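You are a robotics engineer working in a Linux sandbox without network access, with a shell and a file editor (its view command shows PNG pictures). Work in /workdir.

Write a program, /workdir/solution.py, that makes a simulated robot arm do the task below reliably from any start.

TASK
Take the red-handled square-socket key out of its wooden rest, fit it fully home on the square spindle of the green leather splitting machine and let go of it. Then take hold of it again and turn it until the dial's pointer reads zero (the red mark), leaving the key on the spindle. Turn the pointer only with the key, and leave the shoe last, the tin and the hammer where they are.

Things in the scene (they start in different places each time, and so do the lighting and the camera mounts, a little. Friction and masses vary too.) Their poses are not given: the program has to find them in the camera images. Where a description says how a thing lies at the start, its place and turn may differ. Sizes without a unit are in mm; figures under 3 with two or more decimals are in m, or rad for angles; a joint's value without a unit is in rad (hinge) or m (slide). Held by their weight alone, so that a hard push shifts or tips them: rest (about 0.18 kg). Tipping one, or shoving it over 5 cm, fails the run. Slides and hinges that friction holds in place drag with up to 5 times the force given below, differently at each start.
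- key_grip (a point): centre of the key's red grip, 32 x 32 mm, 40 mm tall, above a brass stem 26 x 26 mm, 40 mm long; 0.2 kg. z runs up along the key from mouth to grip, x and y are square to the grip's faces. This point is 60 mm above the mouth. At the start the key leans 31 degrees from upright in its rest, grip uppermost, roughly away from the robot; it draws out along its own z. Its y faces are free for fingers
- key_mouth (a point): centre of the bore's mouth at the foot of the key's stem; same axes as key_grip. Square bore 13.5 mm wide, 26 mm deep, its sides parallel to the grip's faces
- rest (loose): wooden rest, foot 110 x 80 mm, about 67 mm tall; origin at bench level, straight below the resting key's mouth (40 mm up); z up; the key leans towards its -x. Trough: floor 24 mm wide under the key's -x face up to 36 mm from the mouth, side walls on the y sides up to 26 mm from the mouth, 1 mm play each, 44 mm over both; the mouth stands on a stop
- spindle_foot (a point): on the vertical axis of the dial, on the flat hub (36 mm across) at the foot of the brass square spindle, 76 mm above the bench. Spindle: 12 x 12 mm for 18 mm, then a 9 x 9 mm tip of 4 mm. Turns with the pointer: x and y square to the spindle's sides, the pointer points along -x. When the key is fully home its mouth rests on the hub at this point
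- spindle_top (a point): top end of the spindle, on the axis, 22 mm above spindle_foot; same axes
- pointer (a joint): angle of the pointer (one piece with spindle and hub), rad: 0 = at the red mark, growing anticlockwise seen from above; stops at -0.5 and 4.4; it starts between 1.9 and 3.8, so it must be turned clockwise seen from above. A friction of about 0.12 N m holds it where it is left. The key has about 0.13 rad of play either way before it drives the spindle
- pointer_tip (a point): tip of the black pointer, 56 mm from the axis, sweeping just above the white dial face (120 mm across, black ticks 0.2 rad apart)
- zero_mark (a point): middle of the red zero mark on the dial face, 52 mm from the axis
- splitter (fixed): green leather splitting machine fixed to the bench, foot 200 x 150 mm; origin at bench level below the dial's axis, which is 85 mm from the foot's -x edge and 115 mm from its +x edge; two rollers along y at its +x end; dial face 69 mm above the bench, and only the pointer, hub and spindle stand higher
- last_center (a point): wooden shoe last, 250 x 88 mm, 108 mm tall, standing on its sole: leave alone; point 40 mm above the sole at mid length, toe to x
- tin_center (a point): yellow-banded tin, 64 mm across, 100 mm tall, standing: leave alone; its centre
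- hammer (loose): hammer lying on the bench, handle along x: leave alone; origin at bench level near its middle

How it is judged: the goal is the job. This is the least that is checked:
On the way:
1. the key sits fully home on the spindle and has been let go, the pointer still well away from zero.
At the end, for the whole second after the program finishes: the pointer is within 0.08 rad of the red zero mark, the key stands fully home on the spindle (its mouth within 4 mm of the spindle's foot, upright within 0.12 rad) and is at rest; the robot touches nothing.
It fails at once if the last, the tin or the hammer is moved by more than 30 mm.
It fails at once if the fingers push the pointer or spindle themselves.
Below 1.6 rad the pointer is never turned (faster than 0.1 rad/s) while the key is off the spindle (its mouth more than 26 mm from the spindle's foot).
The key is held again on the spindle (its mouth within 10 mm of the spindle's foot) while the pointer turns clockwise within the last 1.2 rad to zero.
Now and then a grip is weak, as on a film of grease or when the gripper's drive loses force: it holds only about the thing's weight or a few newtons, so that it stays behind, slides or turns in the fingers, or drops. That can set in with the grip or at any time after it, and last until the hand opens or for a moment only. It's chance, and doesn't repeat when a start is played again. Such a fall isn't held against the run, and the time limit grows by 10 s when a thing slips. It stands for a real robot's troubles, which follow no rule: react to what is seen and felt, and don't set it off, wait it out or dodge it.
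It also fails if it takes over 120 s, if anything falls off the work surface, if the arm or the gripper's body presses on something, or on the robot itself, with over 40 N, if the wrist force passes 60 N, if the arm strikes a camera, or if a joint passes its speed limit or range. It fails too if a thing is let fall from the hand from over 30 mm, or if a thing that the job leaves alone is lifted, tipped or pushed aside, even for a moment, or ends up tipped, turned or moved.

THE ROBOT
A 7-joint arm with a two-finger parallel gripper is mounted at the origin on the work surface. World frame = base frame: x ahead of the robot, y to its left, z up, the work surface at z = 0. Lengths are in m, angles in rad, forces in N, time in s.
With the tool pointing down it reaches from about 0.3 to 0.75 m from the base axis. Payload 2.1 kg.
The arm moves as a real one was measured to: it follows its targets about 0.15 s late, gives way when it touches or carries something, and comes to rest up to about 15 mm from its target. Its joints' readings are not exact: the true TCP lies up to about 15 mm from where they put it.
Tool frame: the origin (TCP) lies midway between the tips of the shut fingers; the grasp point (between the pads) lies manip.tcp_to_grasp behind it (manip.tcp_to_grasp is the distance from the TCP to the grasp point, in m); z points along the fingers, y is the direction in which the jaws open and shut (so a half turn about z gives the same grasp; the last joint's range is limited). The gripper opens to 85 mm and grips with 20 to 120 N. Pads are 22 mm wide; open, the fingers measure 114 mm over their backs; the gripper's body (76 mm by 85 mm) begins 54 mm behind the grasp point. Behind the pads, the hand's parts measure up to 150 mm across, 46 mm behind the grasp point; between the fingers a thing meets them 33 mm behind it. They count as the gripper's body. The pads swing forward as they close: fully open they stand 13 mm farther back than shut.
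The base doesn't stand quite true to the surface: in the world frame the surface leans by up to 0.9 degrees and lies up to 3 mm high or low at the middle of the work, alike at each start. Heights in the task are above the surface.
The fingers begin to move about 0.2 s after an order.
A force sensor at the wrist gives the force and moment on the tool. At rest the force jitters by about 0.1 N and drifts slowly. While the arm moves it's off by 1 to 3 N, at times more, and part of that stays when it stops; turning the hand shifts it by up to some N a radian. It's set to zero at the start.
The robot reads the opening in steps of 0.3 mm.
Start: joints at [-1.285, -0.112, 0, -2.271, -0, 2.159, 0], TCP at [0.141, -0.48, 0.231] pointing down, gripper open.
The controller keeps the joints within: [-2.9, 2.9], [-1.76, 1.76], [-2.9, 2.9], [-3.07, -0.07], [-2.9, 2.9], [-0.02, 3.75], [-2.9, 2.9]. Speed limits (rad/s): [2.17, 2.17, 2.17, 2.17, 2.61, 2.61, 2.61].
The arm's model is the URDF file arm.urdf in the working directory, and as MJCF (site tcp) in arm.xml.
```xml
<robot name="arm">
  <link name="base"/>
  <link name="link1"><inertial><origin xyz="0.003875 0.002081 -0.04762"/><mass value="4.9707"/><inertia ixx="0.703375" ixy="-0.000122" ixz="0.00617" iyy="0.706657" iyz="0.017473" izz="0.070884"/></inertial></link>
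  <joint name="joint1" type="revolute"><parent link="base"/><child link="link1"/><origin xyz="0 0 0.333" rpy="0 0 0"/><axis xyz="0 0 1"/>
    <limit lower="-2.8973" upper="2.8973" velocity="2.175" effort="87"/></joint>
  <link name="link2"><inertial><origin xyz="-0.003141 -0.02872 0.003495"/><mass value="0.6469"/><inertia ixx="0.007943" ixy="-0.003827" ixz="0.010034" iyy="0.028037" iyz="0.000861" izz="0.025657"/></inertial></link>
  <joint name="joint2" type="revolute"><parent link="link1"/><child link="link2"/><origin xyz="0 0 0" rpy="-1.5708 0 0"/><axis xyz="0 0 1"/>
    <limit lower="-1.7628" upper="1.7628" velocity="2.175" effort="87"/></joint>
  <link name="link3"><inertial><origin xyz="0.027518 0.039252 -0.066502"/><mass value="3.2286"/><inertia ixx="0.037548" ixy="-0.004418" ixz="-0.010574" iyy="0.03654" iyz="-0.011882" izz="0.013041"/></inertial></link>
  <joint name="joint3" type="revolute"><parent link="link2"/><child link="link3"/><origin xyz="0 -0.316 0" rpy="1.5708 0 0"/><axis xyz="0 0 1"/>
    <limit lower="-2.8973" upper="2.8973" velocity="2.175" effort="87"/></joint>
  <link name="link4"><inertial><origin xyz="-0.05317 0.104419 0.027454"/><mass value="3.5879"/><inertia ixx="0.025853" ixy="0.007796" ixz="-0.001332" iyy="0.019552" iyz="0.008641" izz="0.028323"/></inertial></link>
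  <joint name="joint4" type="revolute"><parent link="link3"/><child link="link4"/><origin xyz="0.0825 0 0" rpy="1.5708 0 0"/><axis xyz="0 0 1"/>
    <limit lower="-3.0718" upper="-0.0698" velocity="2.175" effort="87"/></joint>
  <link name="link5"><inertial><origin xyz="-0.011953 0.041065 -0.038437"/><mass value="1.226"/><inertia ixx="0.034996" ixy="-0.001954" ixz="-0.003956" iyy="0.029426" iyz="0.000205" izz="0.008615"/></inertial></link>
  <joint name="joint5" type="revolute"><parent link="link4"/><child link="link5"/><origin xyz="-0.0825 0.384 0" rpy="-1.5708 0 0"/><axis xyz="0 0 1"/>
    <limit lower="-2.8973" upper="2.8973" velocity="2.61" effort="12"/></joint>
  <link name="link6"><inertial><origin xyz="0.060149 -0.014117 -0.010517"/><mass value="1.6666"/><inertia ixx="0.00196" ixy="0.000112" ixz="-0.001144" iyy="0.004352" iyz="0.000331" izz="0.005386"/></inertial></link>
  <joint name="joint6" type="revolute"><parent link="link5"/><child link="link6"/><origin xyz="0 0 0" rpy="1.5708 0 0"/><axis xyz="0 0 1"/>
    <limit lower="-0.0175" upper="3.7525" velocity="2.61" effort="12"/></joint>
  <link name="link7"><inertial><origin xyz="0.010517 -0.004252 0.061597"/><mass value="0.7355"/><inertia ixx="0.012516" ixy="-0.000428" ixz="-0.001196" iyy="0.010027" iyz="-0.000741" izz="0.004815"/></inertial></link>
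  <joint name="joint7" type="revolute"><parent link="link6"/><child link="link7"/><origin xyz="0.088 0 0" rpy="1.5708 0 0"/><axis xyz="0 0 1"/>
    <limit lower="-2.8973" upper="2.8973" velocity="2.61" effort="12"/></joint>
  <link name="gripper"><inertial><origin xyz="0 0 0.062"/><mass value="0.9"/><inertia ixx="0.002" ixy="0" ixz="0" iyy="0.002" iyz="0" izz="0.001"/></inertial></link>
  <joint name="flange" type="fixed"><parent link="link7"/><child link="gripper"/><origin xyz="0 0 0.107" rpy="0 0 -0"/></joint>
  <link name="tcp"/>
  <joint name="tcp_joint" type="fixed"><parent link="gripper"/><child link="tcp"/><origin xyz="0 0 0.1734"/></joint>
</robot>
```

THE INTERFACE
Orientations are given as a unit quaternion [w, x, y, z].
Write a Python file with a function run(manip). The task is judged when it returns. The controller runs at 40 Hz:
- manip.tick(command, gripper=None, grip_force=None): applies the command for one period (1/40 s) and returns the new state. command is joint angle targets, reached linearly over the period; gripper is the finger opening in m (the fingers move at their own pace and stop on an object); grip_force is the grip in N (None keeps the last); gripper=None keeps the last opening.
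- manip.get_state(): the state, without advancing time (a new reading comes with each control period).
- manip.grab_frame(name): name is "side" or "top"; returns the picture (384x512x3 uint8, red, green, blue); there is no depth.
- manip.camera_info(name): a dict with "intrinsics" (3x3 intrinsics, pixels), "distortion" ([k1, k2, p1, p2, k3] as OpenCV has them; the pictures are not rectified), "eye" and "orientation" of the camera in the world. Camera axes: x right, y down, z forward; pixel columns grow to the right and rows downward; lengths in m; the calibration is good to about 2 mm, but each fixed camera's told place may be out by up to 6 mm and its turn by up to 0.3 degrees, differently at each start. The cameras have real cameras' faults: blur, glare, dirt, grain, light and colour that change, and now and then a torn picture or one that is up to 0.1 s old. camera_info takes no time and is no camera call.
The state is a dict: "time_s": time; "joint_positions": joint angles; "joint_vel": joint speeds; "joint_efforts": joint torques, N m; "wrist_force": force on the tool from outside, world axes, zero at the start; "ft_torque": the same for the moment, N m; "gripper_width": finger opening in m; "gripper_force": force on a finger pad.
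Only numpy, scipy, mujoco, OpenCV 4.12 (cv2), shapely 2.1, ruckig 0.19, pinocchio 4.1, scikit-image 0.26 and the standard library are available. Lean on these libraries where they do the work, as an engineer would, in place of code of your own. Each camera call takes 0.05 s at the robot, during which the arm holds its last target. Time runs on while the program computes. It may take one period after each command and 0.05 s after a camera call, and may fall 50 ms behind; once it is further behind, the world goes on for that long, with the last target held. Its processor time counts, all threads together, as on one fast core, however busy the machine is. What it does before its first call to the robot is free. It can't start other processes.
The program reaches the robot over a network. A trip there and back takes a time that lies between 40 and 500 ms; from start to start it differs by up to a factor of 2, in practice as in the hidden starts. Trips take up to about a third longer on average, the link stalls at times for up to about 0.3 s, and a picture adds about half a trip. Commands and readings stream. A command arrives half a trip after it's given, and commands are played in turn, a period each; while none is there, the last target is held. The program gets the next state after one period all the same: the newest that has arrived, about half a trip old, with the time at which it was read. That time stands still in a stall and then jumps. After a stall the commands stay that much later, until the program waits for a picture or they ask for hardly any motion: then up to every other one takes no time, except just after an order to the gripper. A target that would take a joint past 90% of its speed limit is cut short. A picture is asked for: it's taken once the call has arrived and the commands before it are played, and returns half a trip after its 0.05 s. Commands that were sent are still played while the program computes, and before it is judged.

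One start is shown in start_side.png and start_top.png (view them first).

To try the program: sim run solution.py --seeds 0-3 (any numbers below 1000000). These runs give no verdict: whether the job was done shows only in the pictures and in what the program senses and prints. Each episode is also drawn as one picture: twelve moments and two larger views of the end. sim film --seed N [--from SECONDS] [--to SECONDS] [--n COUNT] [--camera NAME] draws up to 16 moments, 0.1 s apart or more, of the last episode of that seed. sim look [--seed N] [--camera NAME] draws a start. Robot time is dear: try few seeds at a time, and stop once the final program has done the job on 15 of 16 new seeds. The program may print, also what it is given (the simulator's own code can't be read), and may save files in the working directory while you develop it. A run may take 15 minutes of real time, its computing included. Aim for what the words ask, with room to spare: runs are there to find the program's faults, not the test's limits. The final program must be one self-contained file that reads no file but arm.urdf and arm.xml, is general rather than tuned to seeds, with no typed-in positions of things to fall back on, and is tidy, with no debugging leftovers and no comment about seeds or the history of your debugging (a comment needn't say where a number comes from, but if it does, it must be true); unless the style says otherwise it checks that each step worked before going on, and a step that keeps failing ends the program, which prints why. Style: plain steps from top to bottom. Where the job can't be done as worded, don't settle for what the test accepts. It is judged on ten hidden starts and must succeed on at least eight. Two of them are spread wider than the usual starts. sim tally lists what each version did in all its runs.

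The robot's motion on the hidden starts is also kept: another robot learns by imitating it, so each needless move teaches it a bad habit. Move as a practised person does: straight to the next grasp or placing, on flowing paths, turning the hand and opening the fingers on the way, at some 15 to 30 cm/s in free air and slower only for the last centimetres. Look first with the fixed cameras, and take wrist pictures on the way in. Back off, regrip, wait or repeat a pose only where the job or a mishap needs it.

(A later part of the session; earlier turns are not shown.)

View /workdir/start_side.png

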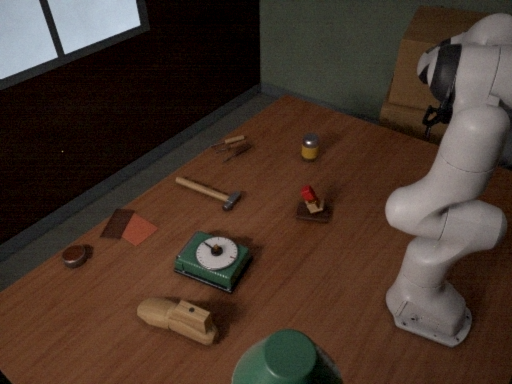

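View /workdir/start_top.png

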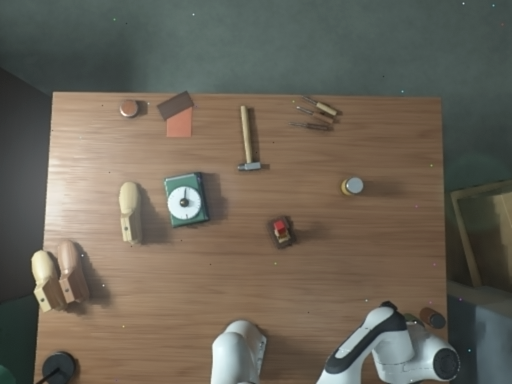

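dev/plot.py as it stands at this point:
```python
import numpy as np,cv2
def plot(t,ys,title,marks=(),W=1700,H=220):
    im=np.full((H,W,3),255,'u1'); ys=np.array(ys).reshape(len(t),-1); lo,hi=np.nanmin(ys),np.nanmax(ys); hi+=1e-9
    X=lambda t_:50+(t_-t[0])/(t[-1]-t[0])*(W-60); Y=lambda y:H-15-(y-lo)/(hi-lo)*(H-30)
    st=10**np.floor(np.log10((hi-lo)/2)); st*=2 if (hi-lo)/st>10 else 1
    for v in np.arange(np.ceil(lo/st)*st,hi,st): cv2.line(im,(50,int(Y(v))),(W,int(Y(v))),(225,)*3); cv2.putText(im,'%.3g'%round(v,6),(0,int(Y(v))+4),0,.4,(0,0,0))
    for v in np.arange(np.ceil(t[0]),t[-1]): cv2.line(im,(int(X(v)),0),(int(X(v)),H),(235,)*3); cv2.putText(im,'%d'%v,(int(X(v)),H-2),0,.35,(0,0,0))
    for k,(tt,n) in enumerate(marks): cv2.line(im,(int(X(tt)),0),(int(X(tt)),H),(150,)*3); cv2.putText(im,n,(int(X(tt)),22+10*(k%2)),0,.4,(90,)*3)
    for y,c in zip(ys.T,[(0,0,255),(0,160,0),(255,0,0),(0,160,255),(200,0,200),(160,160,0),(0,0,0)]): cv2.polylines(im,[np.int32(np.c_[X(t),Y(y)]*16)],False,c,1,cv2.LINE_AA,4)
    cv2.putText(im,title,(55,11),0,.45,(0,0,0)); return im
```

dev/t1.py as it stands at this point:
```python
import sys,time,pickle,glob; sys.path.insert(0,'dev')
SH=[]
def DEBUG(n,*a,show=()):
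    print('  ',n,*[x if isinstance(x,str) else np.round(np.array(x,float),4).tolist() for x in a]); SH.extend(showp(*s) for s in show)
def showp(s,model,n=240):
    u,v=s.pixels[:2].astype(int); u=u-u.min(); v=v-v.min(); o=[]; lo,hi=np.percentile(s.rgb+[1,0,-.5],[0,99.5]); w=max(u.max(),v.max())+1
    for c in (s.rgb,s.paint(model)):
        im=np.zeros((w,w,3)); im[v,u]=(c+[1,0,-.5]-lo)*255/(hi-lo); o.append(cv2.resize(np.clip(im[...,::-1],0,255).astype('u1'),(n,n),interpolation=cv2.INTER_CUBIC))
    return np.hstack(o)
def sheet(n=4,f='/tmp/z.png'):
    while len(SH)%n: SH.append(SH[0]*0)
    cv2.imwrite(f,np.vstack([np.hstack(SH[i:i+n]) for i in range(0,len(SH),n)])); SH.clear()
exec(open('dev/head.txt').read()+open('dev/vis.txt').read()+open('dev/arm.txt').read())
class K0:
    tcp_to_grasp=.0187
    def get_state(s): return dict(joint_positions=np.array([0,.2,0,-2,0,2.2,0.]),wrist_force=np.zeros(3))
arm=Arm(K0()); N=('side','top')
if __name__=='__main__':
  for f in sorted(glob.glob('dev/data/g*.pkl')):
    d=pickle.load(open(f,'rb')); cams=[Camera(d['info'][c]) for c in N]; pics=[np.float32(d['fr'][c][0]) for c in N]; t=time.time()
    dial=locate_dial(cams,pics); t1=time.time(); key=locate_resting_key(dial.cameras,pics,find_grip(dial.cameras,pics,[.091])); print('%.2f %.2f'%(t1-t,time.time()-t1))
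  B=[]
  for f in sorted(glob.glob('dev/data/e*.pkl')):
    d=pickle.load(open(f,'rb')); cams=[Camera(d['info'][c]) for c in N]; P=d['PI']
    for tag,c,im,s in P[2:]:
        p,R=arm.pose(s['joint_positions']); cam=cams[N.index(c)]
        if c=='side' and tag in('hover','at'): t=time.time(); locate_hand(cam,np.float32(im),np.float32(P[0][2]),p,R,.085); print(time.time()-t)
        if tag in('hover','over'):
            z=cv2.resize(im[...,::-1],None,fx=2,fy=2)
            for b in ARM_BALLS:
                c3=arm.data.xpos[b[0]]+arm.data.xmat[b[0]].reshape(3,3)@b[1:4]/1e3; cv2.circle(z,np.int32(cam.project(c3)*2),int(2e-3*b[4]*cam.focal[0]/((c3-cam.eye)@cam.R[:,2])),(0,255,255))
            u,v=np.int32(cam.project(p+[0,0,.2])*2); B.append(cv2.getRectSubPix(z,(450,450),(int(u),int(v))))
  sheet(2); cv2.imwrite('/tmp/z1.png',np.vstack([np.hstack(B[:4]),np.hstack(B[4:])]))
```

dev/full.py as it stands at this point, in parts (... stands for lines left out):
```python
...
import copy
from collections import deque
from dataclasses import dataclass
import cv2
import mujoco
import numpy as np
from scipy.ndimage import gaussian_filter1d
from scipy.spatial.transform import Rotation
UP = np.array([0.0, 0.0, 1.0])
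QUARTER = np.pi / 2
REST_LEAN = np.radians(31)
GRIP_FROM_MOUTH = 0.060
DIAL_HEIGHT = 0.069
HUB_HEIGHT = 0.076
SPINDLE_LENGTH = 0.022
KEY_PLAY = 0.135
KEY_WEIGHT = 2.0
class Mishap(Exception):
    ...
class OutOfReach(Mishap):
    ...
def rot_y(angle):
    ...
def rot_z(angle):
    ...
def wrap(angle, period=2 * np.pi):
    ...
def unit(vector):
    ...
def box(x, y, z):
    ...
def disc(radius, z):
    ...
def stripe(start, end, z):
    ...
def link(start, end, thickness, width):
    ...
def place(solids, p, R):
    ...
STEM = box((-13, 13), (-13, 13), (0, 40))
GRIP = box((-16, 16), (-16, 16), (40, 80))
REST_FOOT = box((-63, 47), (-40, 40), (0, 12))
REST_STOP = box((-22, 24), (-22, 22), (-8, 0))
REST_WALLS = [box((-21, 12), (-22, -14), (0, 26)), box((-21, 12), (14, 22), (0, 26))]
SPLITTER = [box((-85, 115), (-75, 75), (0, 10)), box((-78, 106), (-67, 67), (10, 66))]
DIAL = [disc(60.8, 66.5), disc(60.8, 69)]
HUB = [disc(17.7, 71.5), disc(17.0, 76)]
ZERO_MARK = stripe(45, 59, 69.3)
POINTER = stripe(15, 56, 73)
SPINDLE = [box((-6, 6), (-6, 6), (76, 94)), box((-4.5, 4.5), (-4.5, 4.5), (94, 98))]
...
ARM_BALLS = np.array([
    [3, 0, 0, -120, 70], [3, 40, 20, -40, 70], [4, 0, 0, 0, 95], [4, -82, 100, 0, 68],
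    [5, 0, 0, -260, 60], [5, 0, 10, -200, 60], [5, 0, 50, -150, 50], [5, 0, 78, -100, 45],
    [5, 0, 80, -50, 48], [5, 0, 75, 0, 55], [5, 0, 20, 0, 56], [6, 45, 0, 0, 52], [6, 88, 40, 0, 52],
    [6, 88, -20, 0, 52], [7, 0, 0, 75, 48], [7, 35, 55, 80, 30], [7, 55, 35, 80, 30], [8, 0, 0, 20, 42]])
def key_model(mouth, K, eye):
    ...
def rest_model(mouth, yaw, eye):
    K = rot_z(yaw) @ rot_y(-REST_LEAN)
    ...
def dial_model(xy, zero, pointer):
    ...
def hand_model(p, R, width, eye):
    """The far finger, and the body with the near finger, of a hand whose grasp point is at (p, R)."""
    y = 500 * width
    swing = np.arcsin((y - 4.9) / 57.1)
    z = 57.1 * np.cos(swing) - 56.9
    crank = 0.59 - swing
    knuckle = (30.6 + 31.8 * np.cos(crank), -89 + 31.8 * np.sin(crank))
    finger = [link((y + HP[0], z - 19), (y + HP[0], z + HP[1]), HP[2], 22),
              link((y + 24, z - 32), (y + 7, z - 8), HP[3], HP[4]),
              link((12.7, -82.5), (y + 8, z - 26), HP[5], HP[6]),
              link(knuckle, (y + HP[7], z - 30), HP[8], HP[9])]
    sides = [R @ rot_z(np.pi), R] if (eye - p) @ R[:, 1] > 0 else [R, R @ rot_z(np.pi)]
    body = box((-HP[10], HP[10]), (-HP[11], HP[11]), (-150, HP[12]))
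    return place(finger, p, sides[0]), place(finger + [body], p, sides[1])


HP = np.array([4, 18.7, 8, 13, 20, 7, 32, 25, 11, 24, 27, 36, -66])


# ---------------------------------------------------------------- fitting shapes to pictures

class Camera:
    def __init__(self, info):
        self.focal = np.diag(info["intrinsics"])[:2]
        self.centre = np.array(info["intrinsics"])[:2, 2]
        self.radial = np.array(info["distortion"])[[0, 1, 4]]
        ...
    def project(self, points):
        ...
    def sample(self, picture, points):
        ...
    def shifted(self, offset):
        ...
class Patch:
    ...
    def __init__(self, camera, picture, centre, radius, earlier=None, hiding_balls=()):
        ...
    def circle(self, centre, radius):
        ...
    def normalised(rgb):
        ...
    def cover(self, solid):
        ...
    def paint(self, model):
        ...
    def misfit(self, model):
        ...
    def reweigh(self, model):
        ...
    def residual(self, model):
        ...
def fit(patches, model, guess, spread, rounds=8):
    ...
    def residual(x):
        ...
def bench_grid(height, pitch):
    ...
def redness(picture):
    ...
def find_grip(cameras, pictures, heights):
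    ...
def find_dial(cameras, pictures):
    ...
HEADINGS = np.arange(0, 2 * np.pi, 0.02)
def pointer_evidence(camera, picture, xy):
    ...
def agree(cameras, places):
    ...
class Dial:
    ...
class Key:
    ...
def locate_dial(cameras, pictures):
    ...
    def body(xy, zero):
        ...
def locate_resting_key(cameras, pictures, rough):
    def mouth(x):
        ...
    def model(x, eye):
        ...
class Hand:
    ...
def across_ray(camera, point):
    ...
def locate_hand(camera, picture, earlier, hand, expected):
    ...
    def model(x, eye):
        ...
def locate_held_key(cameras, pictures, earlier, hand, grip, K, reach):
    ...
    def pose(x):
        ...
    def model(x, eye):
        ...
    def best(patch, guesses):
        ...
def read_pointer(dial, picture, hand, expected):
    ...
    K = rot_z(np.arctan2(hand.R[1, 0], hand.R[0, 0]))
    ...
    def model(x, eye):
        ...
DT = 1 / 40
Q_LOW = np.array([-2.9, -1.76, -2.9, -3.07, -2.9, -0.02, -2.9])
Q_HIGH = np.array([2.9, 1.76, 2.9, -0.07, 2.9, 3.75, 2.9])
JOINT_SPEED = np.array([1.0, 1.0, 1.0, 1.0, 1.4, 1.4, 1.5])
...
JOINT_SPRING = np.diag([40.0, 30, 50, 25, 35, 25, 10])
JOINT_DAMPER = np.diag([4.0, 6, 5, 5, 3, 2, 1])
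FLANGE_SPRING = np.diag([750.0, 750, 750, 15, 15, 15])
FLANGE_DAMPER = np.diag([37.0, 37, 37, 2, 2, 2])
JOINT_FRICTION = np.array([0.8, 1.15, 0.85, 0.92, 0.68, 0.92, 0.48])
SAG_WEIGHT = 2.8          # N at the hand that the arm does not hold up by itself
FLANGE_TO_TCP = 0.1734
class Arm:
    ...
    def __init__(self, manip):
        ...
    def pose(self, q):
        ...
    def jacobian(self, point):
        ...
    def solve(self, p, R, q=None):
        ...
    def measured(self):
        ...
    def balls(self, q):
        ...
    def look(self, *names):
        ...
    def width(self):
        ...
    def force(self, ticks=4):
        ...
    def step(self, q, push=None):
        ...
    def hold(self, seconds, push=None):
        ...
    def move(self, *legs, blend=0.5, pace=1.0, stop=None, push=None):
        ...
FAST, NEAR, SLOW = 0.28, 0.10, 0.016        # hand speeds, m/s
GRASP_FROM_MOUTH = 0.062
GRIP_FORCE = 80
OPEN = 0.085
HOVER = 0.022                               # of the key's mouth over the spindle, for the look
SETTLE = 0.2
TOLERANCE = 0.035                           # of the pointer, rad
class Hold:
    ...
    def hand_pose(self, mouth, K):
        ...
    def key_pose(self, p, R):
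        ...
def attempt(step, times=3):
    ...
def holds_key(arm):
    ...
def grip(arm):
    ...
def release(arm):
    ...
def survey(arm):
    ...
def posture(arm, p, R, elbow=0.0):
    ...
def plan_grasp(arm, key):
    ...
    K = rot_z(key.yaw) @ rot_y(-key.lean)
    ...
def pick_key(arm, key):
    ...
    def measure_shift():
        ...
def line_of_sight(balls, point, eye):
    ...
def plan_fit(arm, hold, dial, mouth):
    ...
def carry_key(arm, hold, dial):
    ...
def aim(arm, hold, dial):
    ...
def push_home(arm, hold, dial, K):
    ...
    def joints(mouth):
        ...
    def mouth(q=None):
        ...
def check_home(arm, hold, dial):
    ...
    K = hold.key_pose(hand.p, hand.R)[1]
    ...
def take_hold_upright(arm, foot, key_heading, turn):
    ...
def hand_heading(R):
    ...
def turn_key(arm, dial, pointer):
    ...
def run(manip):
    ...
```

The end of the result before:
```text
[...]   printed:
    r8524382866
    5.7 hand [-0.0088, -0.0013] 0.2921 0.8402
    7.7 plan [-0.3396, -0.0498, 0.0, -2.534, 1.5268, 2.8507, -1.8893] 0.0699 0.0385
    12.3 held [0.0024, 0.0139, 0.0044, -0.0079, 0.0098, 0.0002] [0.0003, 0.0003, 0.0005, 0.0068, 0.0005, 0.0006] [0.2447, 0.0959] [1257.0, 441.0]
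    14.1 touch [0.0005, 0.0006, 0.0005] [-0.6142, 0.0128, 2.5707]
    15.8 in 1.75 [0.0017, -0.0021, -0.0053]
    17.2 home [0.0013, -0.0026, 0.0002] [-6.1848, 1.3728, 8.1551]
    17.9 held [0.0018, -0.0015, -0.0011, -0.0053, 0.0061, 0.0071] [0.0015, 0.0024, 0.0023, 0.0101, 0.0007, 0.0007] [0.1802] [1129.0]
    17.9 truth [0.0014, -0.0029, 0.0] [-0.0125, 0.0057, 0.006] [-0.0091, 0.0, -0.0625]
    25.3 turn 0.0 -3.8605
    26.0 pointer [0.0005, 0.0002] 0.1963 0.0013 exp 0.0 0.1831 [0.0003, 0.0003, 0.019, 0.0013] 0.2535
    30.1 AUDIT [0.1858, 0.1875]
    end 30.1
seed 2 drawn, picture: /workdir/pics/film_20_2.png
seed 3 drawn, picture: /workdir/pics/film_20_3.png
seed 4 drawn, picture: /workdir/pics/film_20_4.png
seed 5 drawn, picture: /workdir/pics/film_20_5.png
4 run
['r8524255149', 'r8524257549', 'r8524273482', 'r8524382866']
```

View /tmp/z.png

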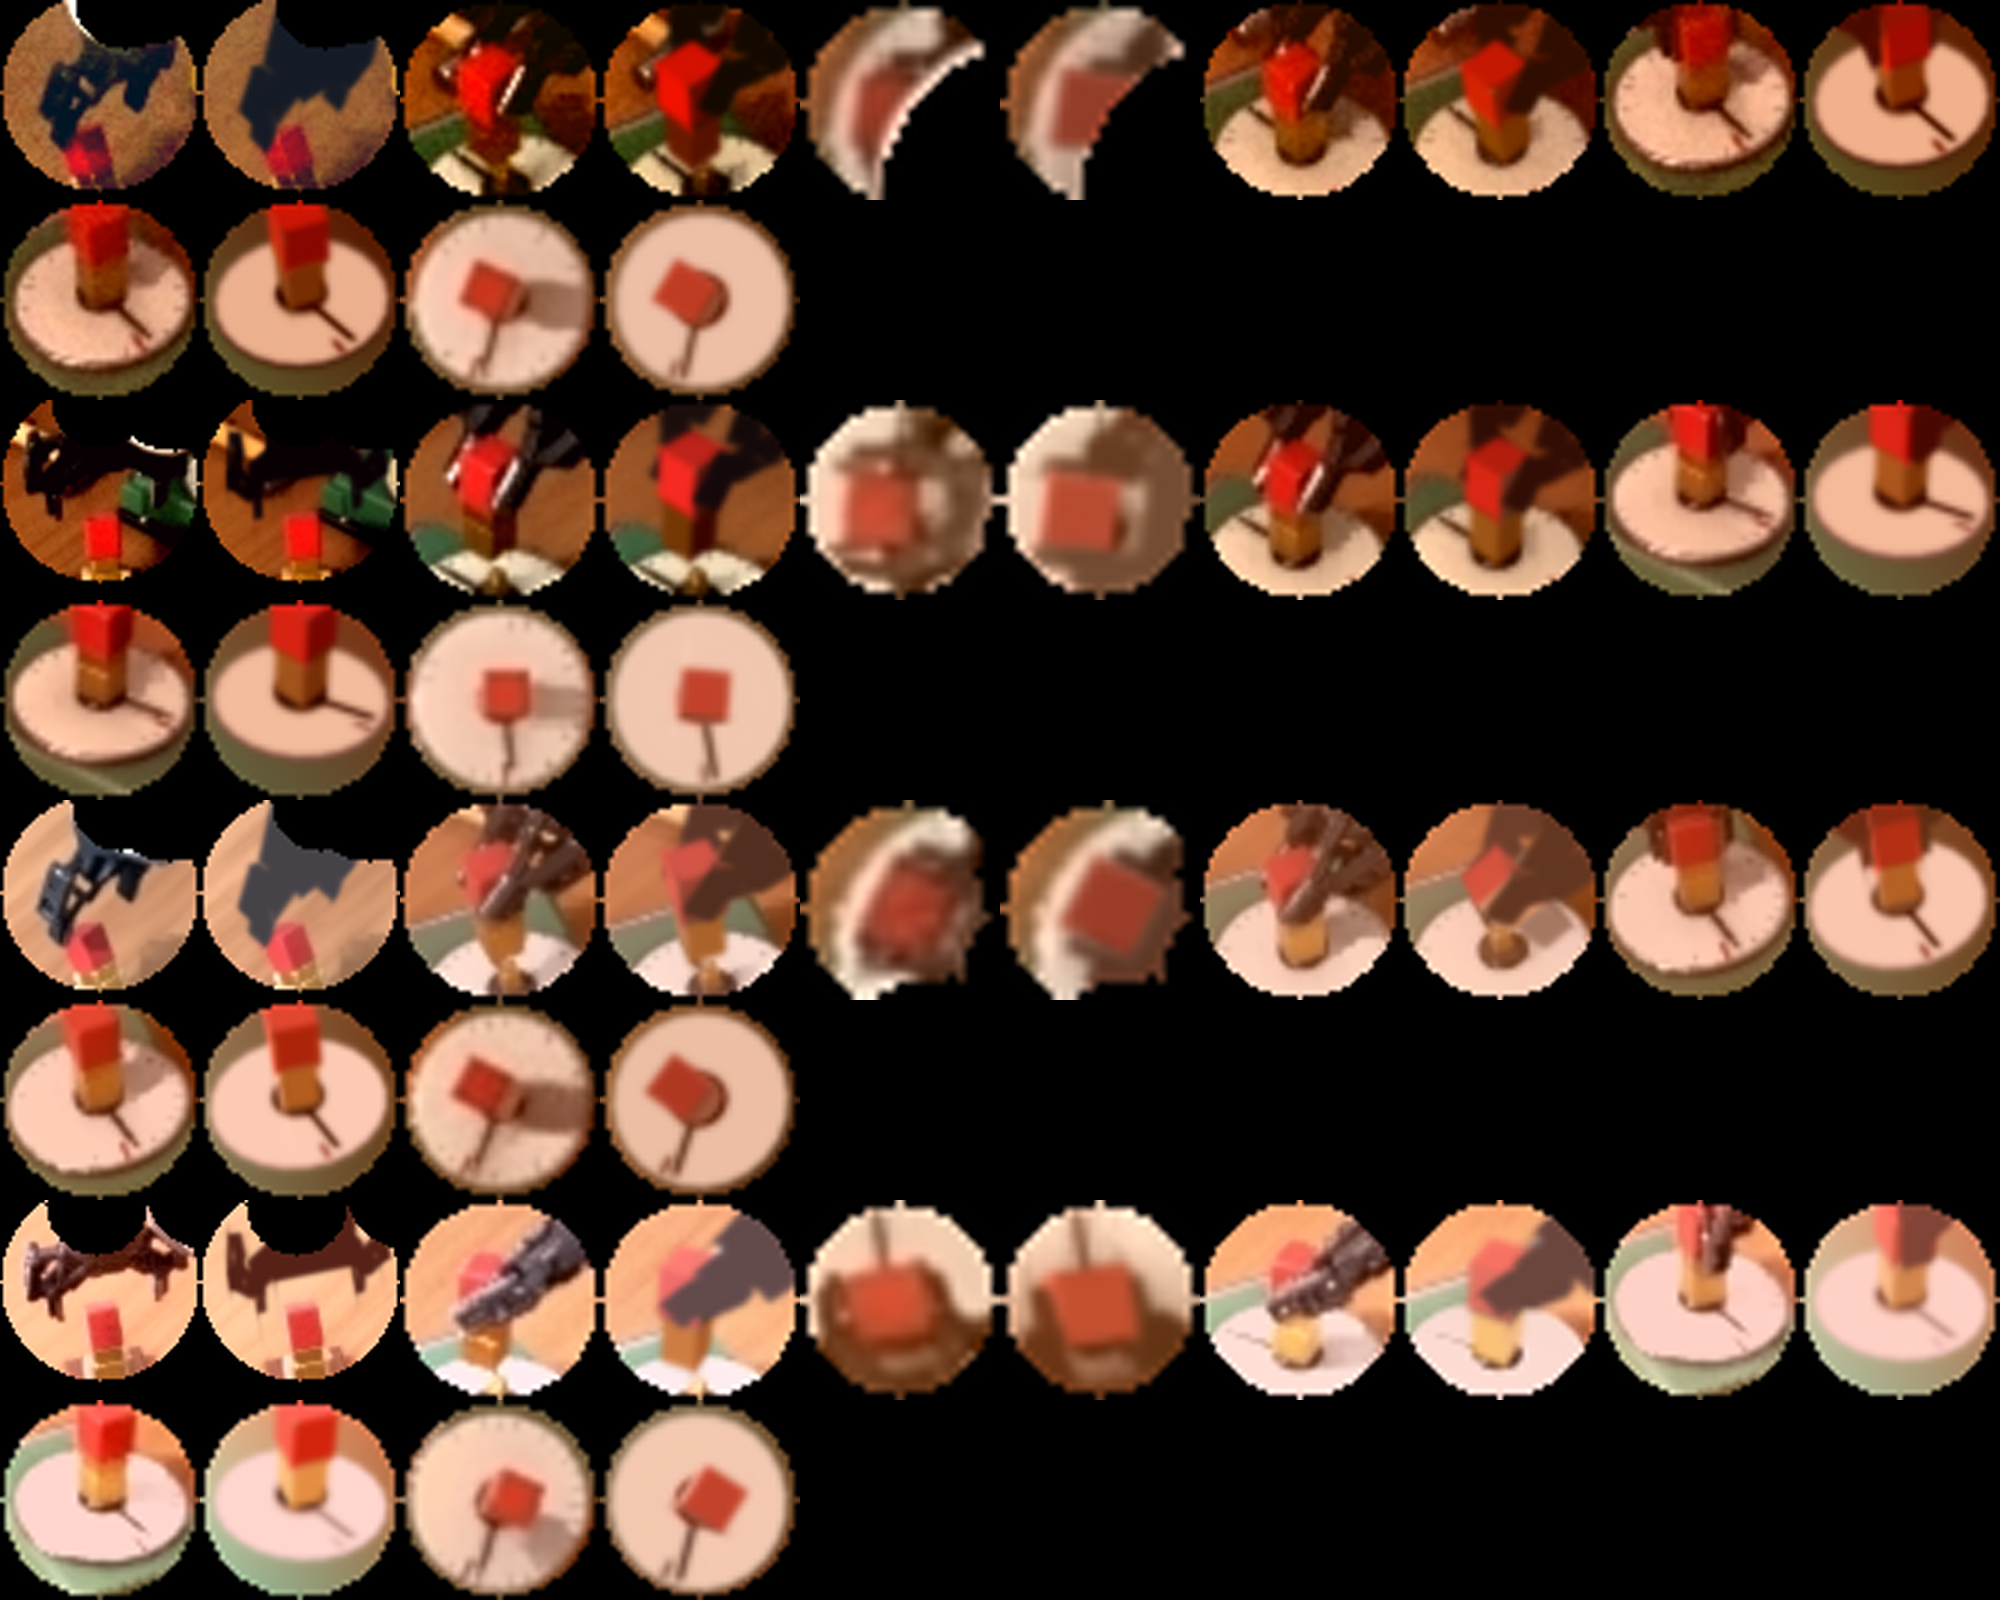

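```bash
cd /workdir; cat > dev/off.py <<'E'
import sys,os; sys.path.insert(0,'dev')
import t1; from t1 import *
def un(a):
    if isinstance(a,dict):
        o=object.__new__(getattr(t1,a['_c'])); o.__dict__.update({k:un(v) for k,v in a.items() if k!='_c'}); return o
    if isinstance(a,list): return [un(v) for v in a]
    if isinstance(a,np.ndarray) and a.ndim==3: return np.float32(a)
    return a
def runs(skip=2):
    for f in sorted(glob.glob('dev/data/r*.pkl'),key=os.path.getmtime)[skip:]:
        d=pickle.load(open(f,'rb')); d['name']=f[9:-4]; d['calls']=[(n,un(a)) for n,a in d['calls']]; yield d
E
cat > dev/a5.py <<'E'
from off import *
from plot import plot
I=[]
for d in runs(1):
    L=[l for l in d['L'] if l[0]=='turn_key' or l[0]=='run'][:200]; t=np.array([l[2]['time_s'] for l in L]); q=np.array([l[2]['joint_positions'] for l in L]); T=np.array([l[2]['ft_torque'][2] for l in L]); w=np.array([l[2]['gripper_width'] for l in L])
    hand=[a for n,a in d['calls'] if n=='read_pointer'][0][2]; dial=[a for n,a in d['calls'] if n=='read_pointer'][0][0]
    h0=arm.pose(q[0])[1]; hd=lambda R:np.arctan2(R[1,0],R[0,0])
    print(d['name'],'ahead %.3f'%wrap(hd(h0)-dial.pointer,QUARTER),'end hand-zero %.3f'%wrap(hd(hand.R)-dial.zero,QUARTER),'T',np.median(T[40:100]).round(2),'w',w[[0,60,100]],'onset',[(q[np.argmax(T-T[0]>k*np.median(T[40:100])),6]-q[0,6]).round(3) for k in(.2,.5,.9)])
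    I.append(plot(q[:,6]-q[0,6]+np.arange(len(q))*1e-6,np.c_[T,np.array([l[2]['wrist_force'] for l in L])/10],d['name']))
cv2.imwrite('/tmp/z.png',np.vstack(I))
E
python dev/a5.py
```

View /tmp/z.png

```text
r8407310089 ahead -0.001 end hand-zero -0.121 T 0.55 w [0.031242 0.031242 0.031242] onset [np.float64(0.173), np.float64(0.239), np.float64(0.239)]
r8524255149 ahead 0.006 end hand-zero -0.115 T 0.54 w [0.031242 0.031242 0.031242] onset [np.float64(0.165), np.float64(0.202), np.float64(0.202)]
r8524257549 ahead -0.003 end hand-zero -0.124 T 0.29 w [0.031242 0.031242 0.031242] onset [np.float64(0.157), np.float64(0.157), np.float64(0.183)]
r8524273482 ahead 0.001 end hand-zero -0.119 T 0.51 w [0.031242 0.031242 0.031242] onset [np.float64(0.17), np.float64(0.17), np.float64(0.198)]
r8524382866 ahead -0.000 end hand-zero -0.112 T 0.65 w [0.031242 0.031242 0.031242] onset [np.float64(0.179), np.float64(0.207), np.float64(0.756)]
```

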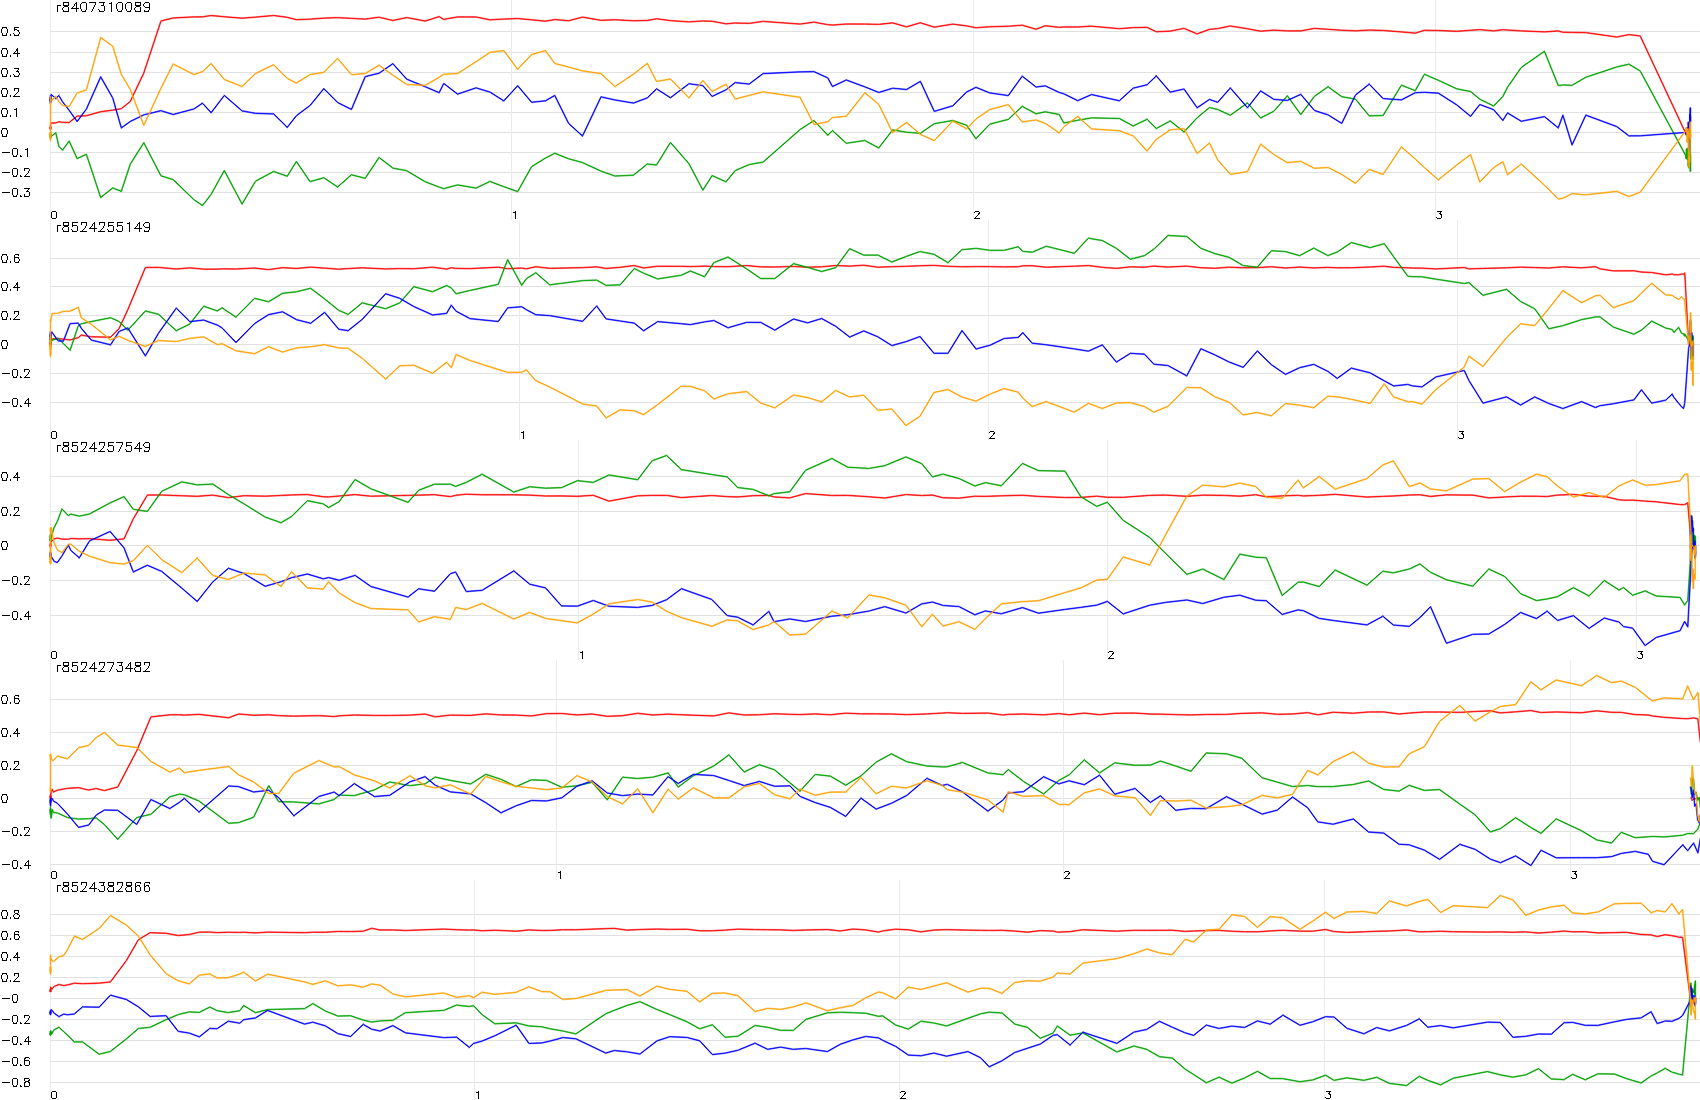

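```bash
cd /workdir; cat > dev/a6.py <<'E'
from off import *
t1.DEBUG=lambda *a,**k:None
def cases(skip=2):
    for d in runs(skip):
        C=[a for n,a in d['calls'] if n=='locate_held_key']; R=[a for n,a in d['calls'] if n=='read_pointer']
        if len(C)<2 or not R: continue
        dial=R[0][0]; cams,pics,earlier,hand,grip,K,reach=C[-2]; h2=C[-1][3]
        mT=hand.R.T@K@(-reach-[0,0,.06]); mouth=dial.foot+(hand.p+hand.R@mT)-(h2.p+h2.R@mT)
        yield d,dial,C,mouth
if __name__=='__main__':
  for d,dial,C,mouth in cases():
    cams,pics,earlier,hand,grip,K,reach=C[0]; g,K2,gr=locate_held_key(*C[0]); print(d['name'],'err',((g-.06*K2[:,2]-mouth)*1e3).round(1),'prior err',((grip-.06*K[:,2]-mouth)*1e3).round(1),'az',np.degrees(np.arctan2(K[1,0],K[0,0])).round(),K[:,2].round(3))
    for cam,im in zip(cams,pics):
        u,v=cam.project(mouth+.05*UP); S=12; z=cv2.warpAffine(np.uint8(np.clip(im*255/np.percentile(im,99),0,255))[...,::-1].copy(),np.array([[S,0,240-S*u],[0,S,240-S*v]]),(480,480),flags=cv2.INTER_CUBIC)
        for so in key_model(mouth,K,cam.eye)+place([disc(60,69),disc(18,76)],np.r_[dial.foot[:2],0],np.eye(3)):
            for f in so: cv2.polylines(z,[np.int32((cam.project(f)-[u,v])*S+240)],True,(0,255,255),1)
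        SH.append(z)
  sheet(4)
E
python dev/a6.py
```

View /tmp/z.png

```text
r8524255149 err [ 2.3 -1.1 -1.9] prior err [  3.  -10.7  -6.8] az -98.0 [ 0.003 -0.009  1.   ]
r8524257549 err [0.6 0.7 3. ] prior err [-3.2 -4.6 -3.3] az -96.0 [ 0.002 -0.01   1.   ]
r8524273482 err [ 2.5 -2.2 -3.1] prior err [ 0.6 -3.1 -2.5] az -116.0 [ 0.001 -0.006  1.   ]
r8524382866 err [ 1.4 -2.8 -0. ] prior err [ -0.5 -16.7  -4.5] az -173.0 [-0.005 -0.003  1.   ]
```

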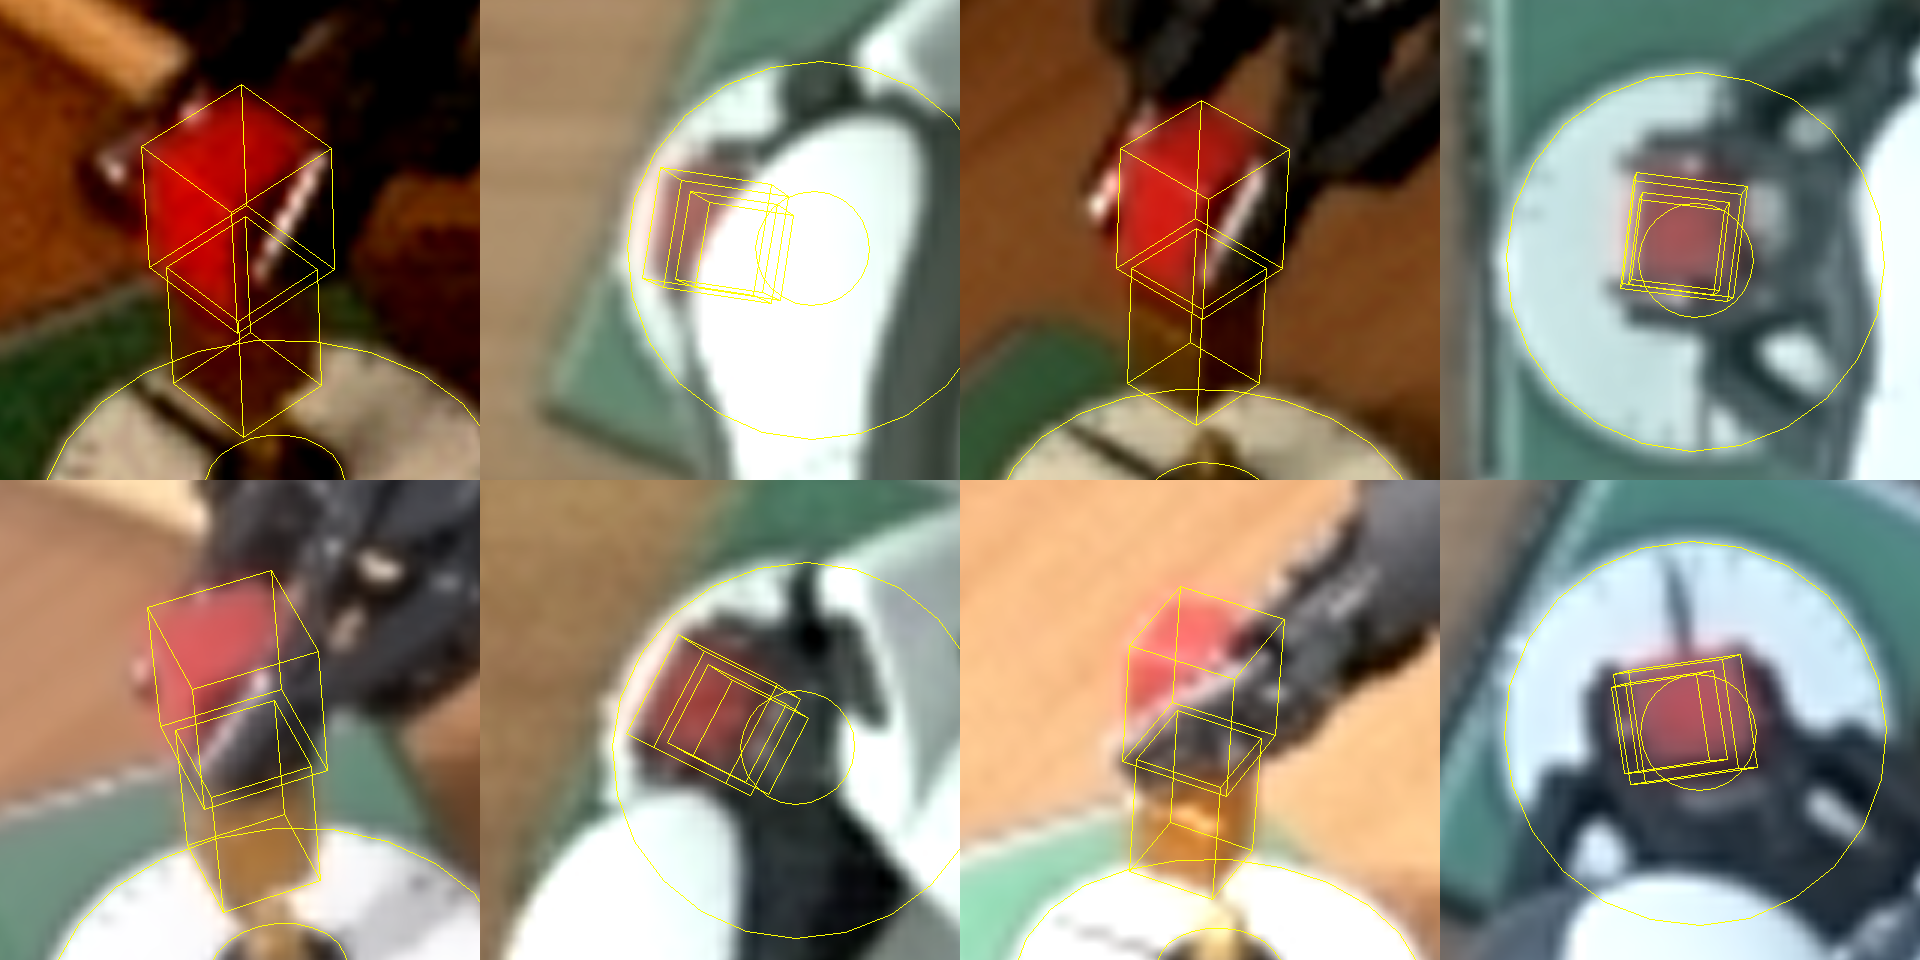

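```bash
cd /workdir; python - <<'E'
s=open('dev/vis.txt').read()
a=s.index("    finger = [link((y + HP[0]"); b=s.index("# ---------------------------------------------------------------- fitting")
s=s[:a]+'''    finger = [link((y + HP[2] / 2, z - 19), (y + HP[2] / 2, z + 18.7), HP[2], 22),
              link((y + HP[0], z - 32), (y + HP[1], z + HP[13]), HP[3], HP[4]),
              link((12.7, -82.5), (y + HP[14], z + HP[15]), HP[5], HP[6]),
              link(knuckle, (y + HP[7], z + HP[16]), HP[8], HP[9])]
    sides = [R @ rot_z(np.pi), R] if (eye - p) @ R[:, 1] > 0 else [R, R @ rot_z(np.pi)]
    body = box((-HP[10], HP[10]), (-HP[11], HP[11]), (-150, HP[12]))
    return place(finger, p, sides[0]), place(finger + [body], p, sides[1])


HP = np.array([24, 7, 8, 13, 20, 7, 32, 25, 11, 24, 27, 36, -66, -8, 8, -26, -30.])


'''+s[b:]
open('dev/vis.txt','w').write(s)
E
cat > dev/a7.py <<'E'
from a6 import *
from scipy.optimize import least_squares
F=[]
of=t1.fit
def spy(patches,model,guess,spread,rounds=8):
    r=of(patches,model,guess,spread,rounds); F.append((patches,model,r[0])); return r
t1.fit=spy
D=list(runs(0)); H0=t1.HP.copy()
for rep in range(4):
    G=[]
    for d in D:
        for n,a in d['calls']:
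            if n in('locate_hand','locate_held_key'):
                getattr(t1,n)(*a)
                if n=='locate_hand' or abs(F[-1][2][3])<.1: G.append(F[-1])
    # Gauss-Newton on the shared shape with each picture's pose projected out
    A=np.diag(np.full(len(H0),1/1.5**2)); b=(t1.HP-H0)/1.5**2; tot=0
    for patches,model,x in G:
        res=lambda x:np.concatenate([p.residual(model(x,p.camera.eye)) for p in patches]); r=res(x); Jx=np.array([res(x+e*2e-4)-r for e in np.eye(len(x))]).T; Jh=[]
        for i in range(len(H0)): t1.HP[i]+=.3; Jh.append((res(x)-r)/.3); t1.HP[i]-=.3
        Jh=np.array(Jh).T; Jh-=Jx@np.linalg.lstsq(Jx,Jh,rcond=None)[0]; A+=Jh.T@Jh; b+=Jh.T@r; tot+=sum(p.misfit(model(x,p.camera.eye)) for p in patches)
    t1.HP-=1.5*np.linalg.solve(A,b); print(tot,t1.HP.round(1).tolist())
for patches,model,x in G: print(x.round(4)); SH.extend(showp(p,model(x,p.camera.eye),200) for p in patches)
sheet(4)
for d,dial,C,mouth in cases():
    g,K2,gr=locate_held_key(*C[0]); print(d['name'],'err',((g-.06*K2[:,2]-mouth)*1e3).round(1))
E
OMP_NUM_THREADS=1 python dev/a7.py
```

View /tmp/z.png

```text
4.5638144315629505 [23.9, 6.2, 9.4, 13.9, 19.6, 9.5, 32.1, 25.0, 11.2, 22.8, 24.7, 35.2, -66.2, -10.6, 8.2, -25.5, -27.3]
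4.168548915533678 [24.2, 6.2, 10.0, 13.3, 18.8, 11.5, 30.9, 24.8, 11.5, 22.3, 22.5, 34.3, -65.7, -12.6, 8.0, -25.6, -25.2]
3.930430130314307 [25.0, 5.7, 10.3, 11.9, 18.8, 12.9, 29.9, 24.6, 11.5, 22.4, 20.8, 33.2, -65.2, -14.0, 8.0, -25.6, -24.2]
3.774355618261136 [25.7, 5.7, 10.4, 10.9, 18.8, 13.5, 29.3, 24.5, 11.3, 22.7, 19.4, 33.0, -64.3, -14.8, 8.0, -25.6, -23.9]
[ 0.0018 -0.0031]
[ 0.0021  0.001   0.0009 -0.012   0.0047  0.0009]
[-0.0029 -0.0109]
[-0.0065  0.005   0.0038  0.0206  0.0095 -0.0002]
[ 0.002  -0.0032 -0.002  -0.0032 -0.0014  0.    ]
[ 0.0004 -0.0094]
[-0.0013  0.0093  0.0054  0.013   0.0114  0.003 ]
[-0.0014  0.003   0.0034 -0.0694  0.0004 -0.0008]
[-0.0054 -0.0059]
[0.0039 0.0047 0.0063 0.0092 0.0014 0.0001]
[ 0.0002  0.0008  0.0016 -0.0105 -0.0002  0.0028]
[ 0.0019 -0.003 ]
[ 0.0017  0.0018  0.0002 -0.0073  0.0048  0.0005]
[-0.0071 -0.0059]
[ 0.0016  0.0156  0.006  -0.0121  0.006  -0.0043]
[ 0.0014 -0.0018 -0.0015  0.0027 -0.0014  0.0012]
r8524255149 err [ 1.9 -0.5 -1.3]
r8524257549 err [0.8 0.6 3. ]
r8524273482 err [ 2.1 -1.6 -2.3]
r8524382866 err [ 0.3 -1.1  1.6]
```

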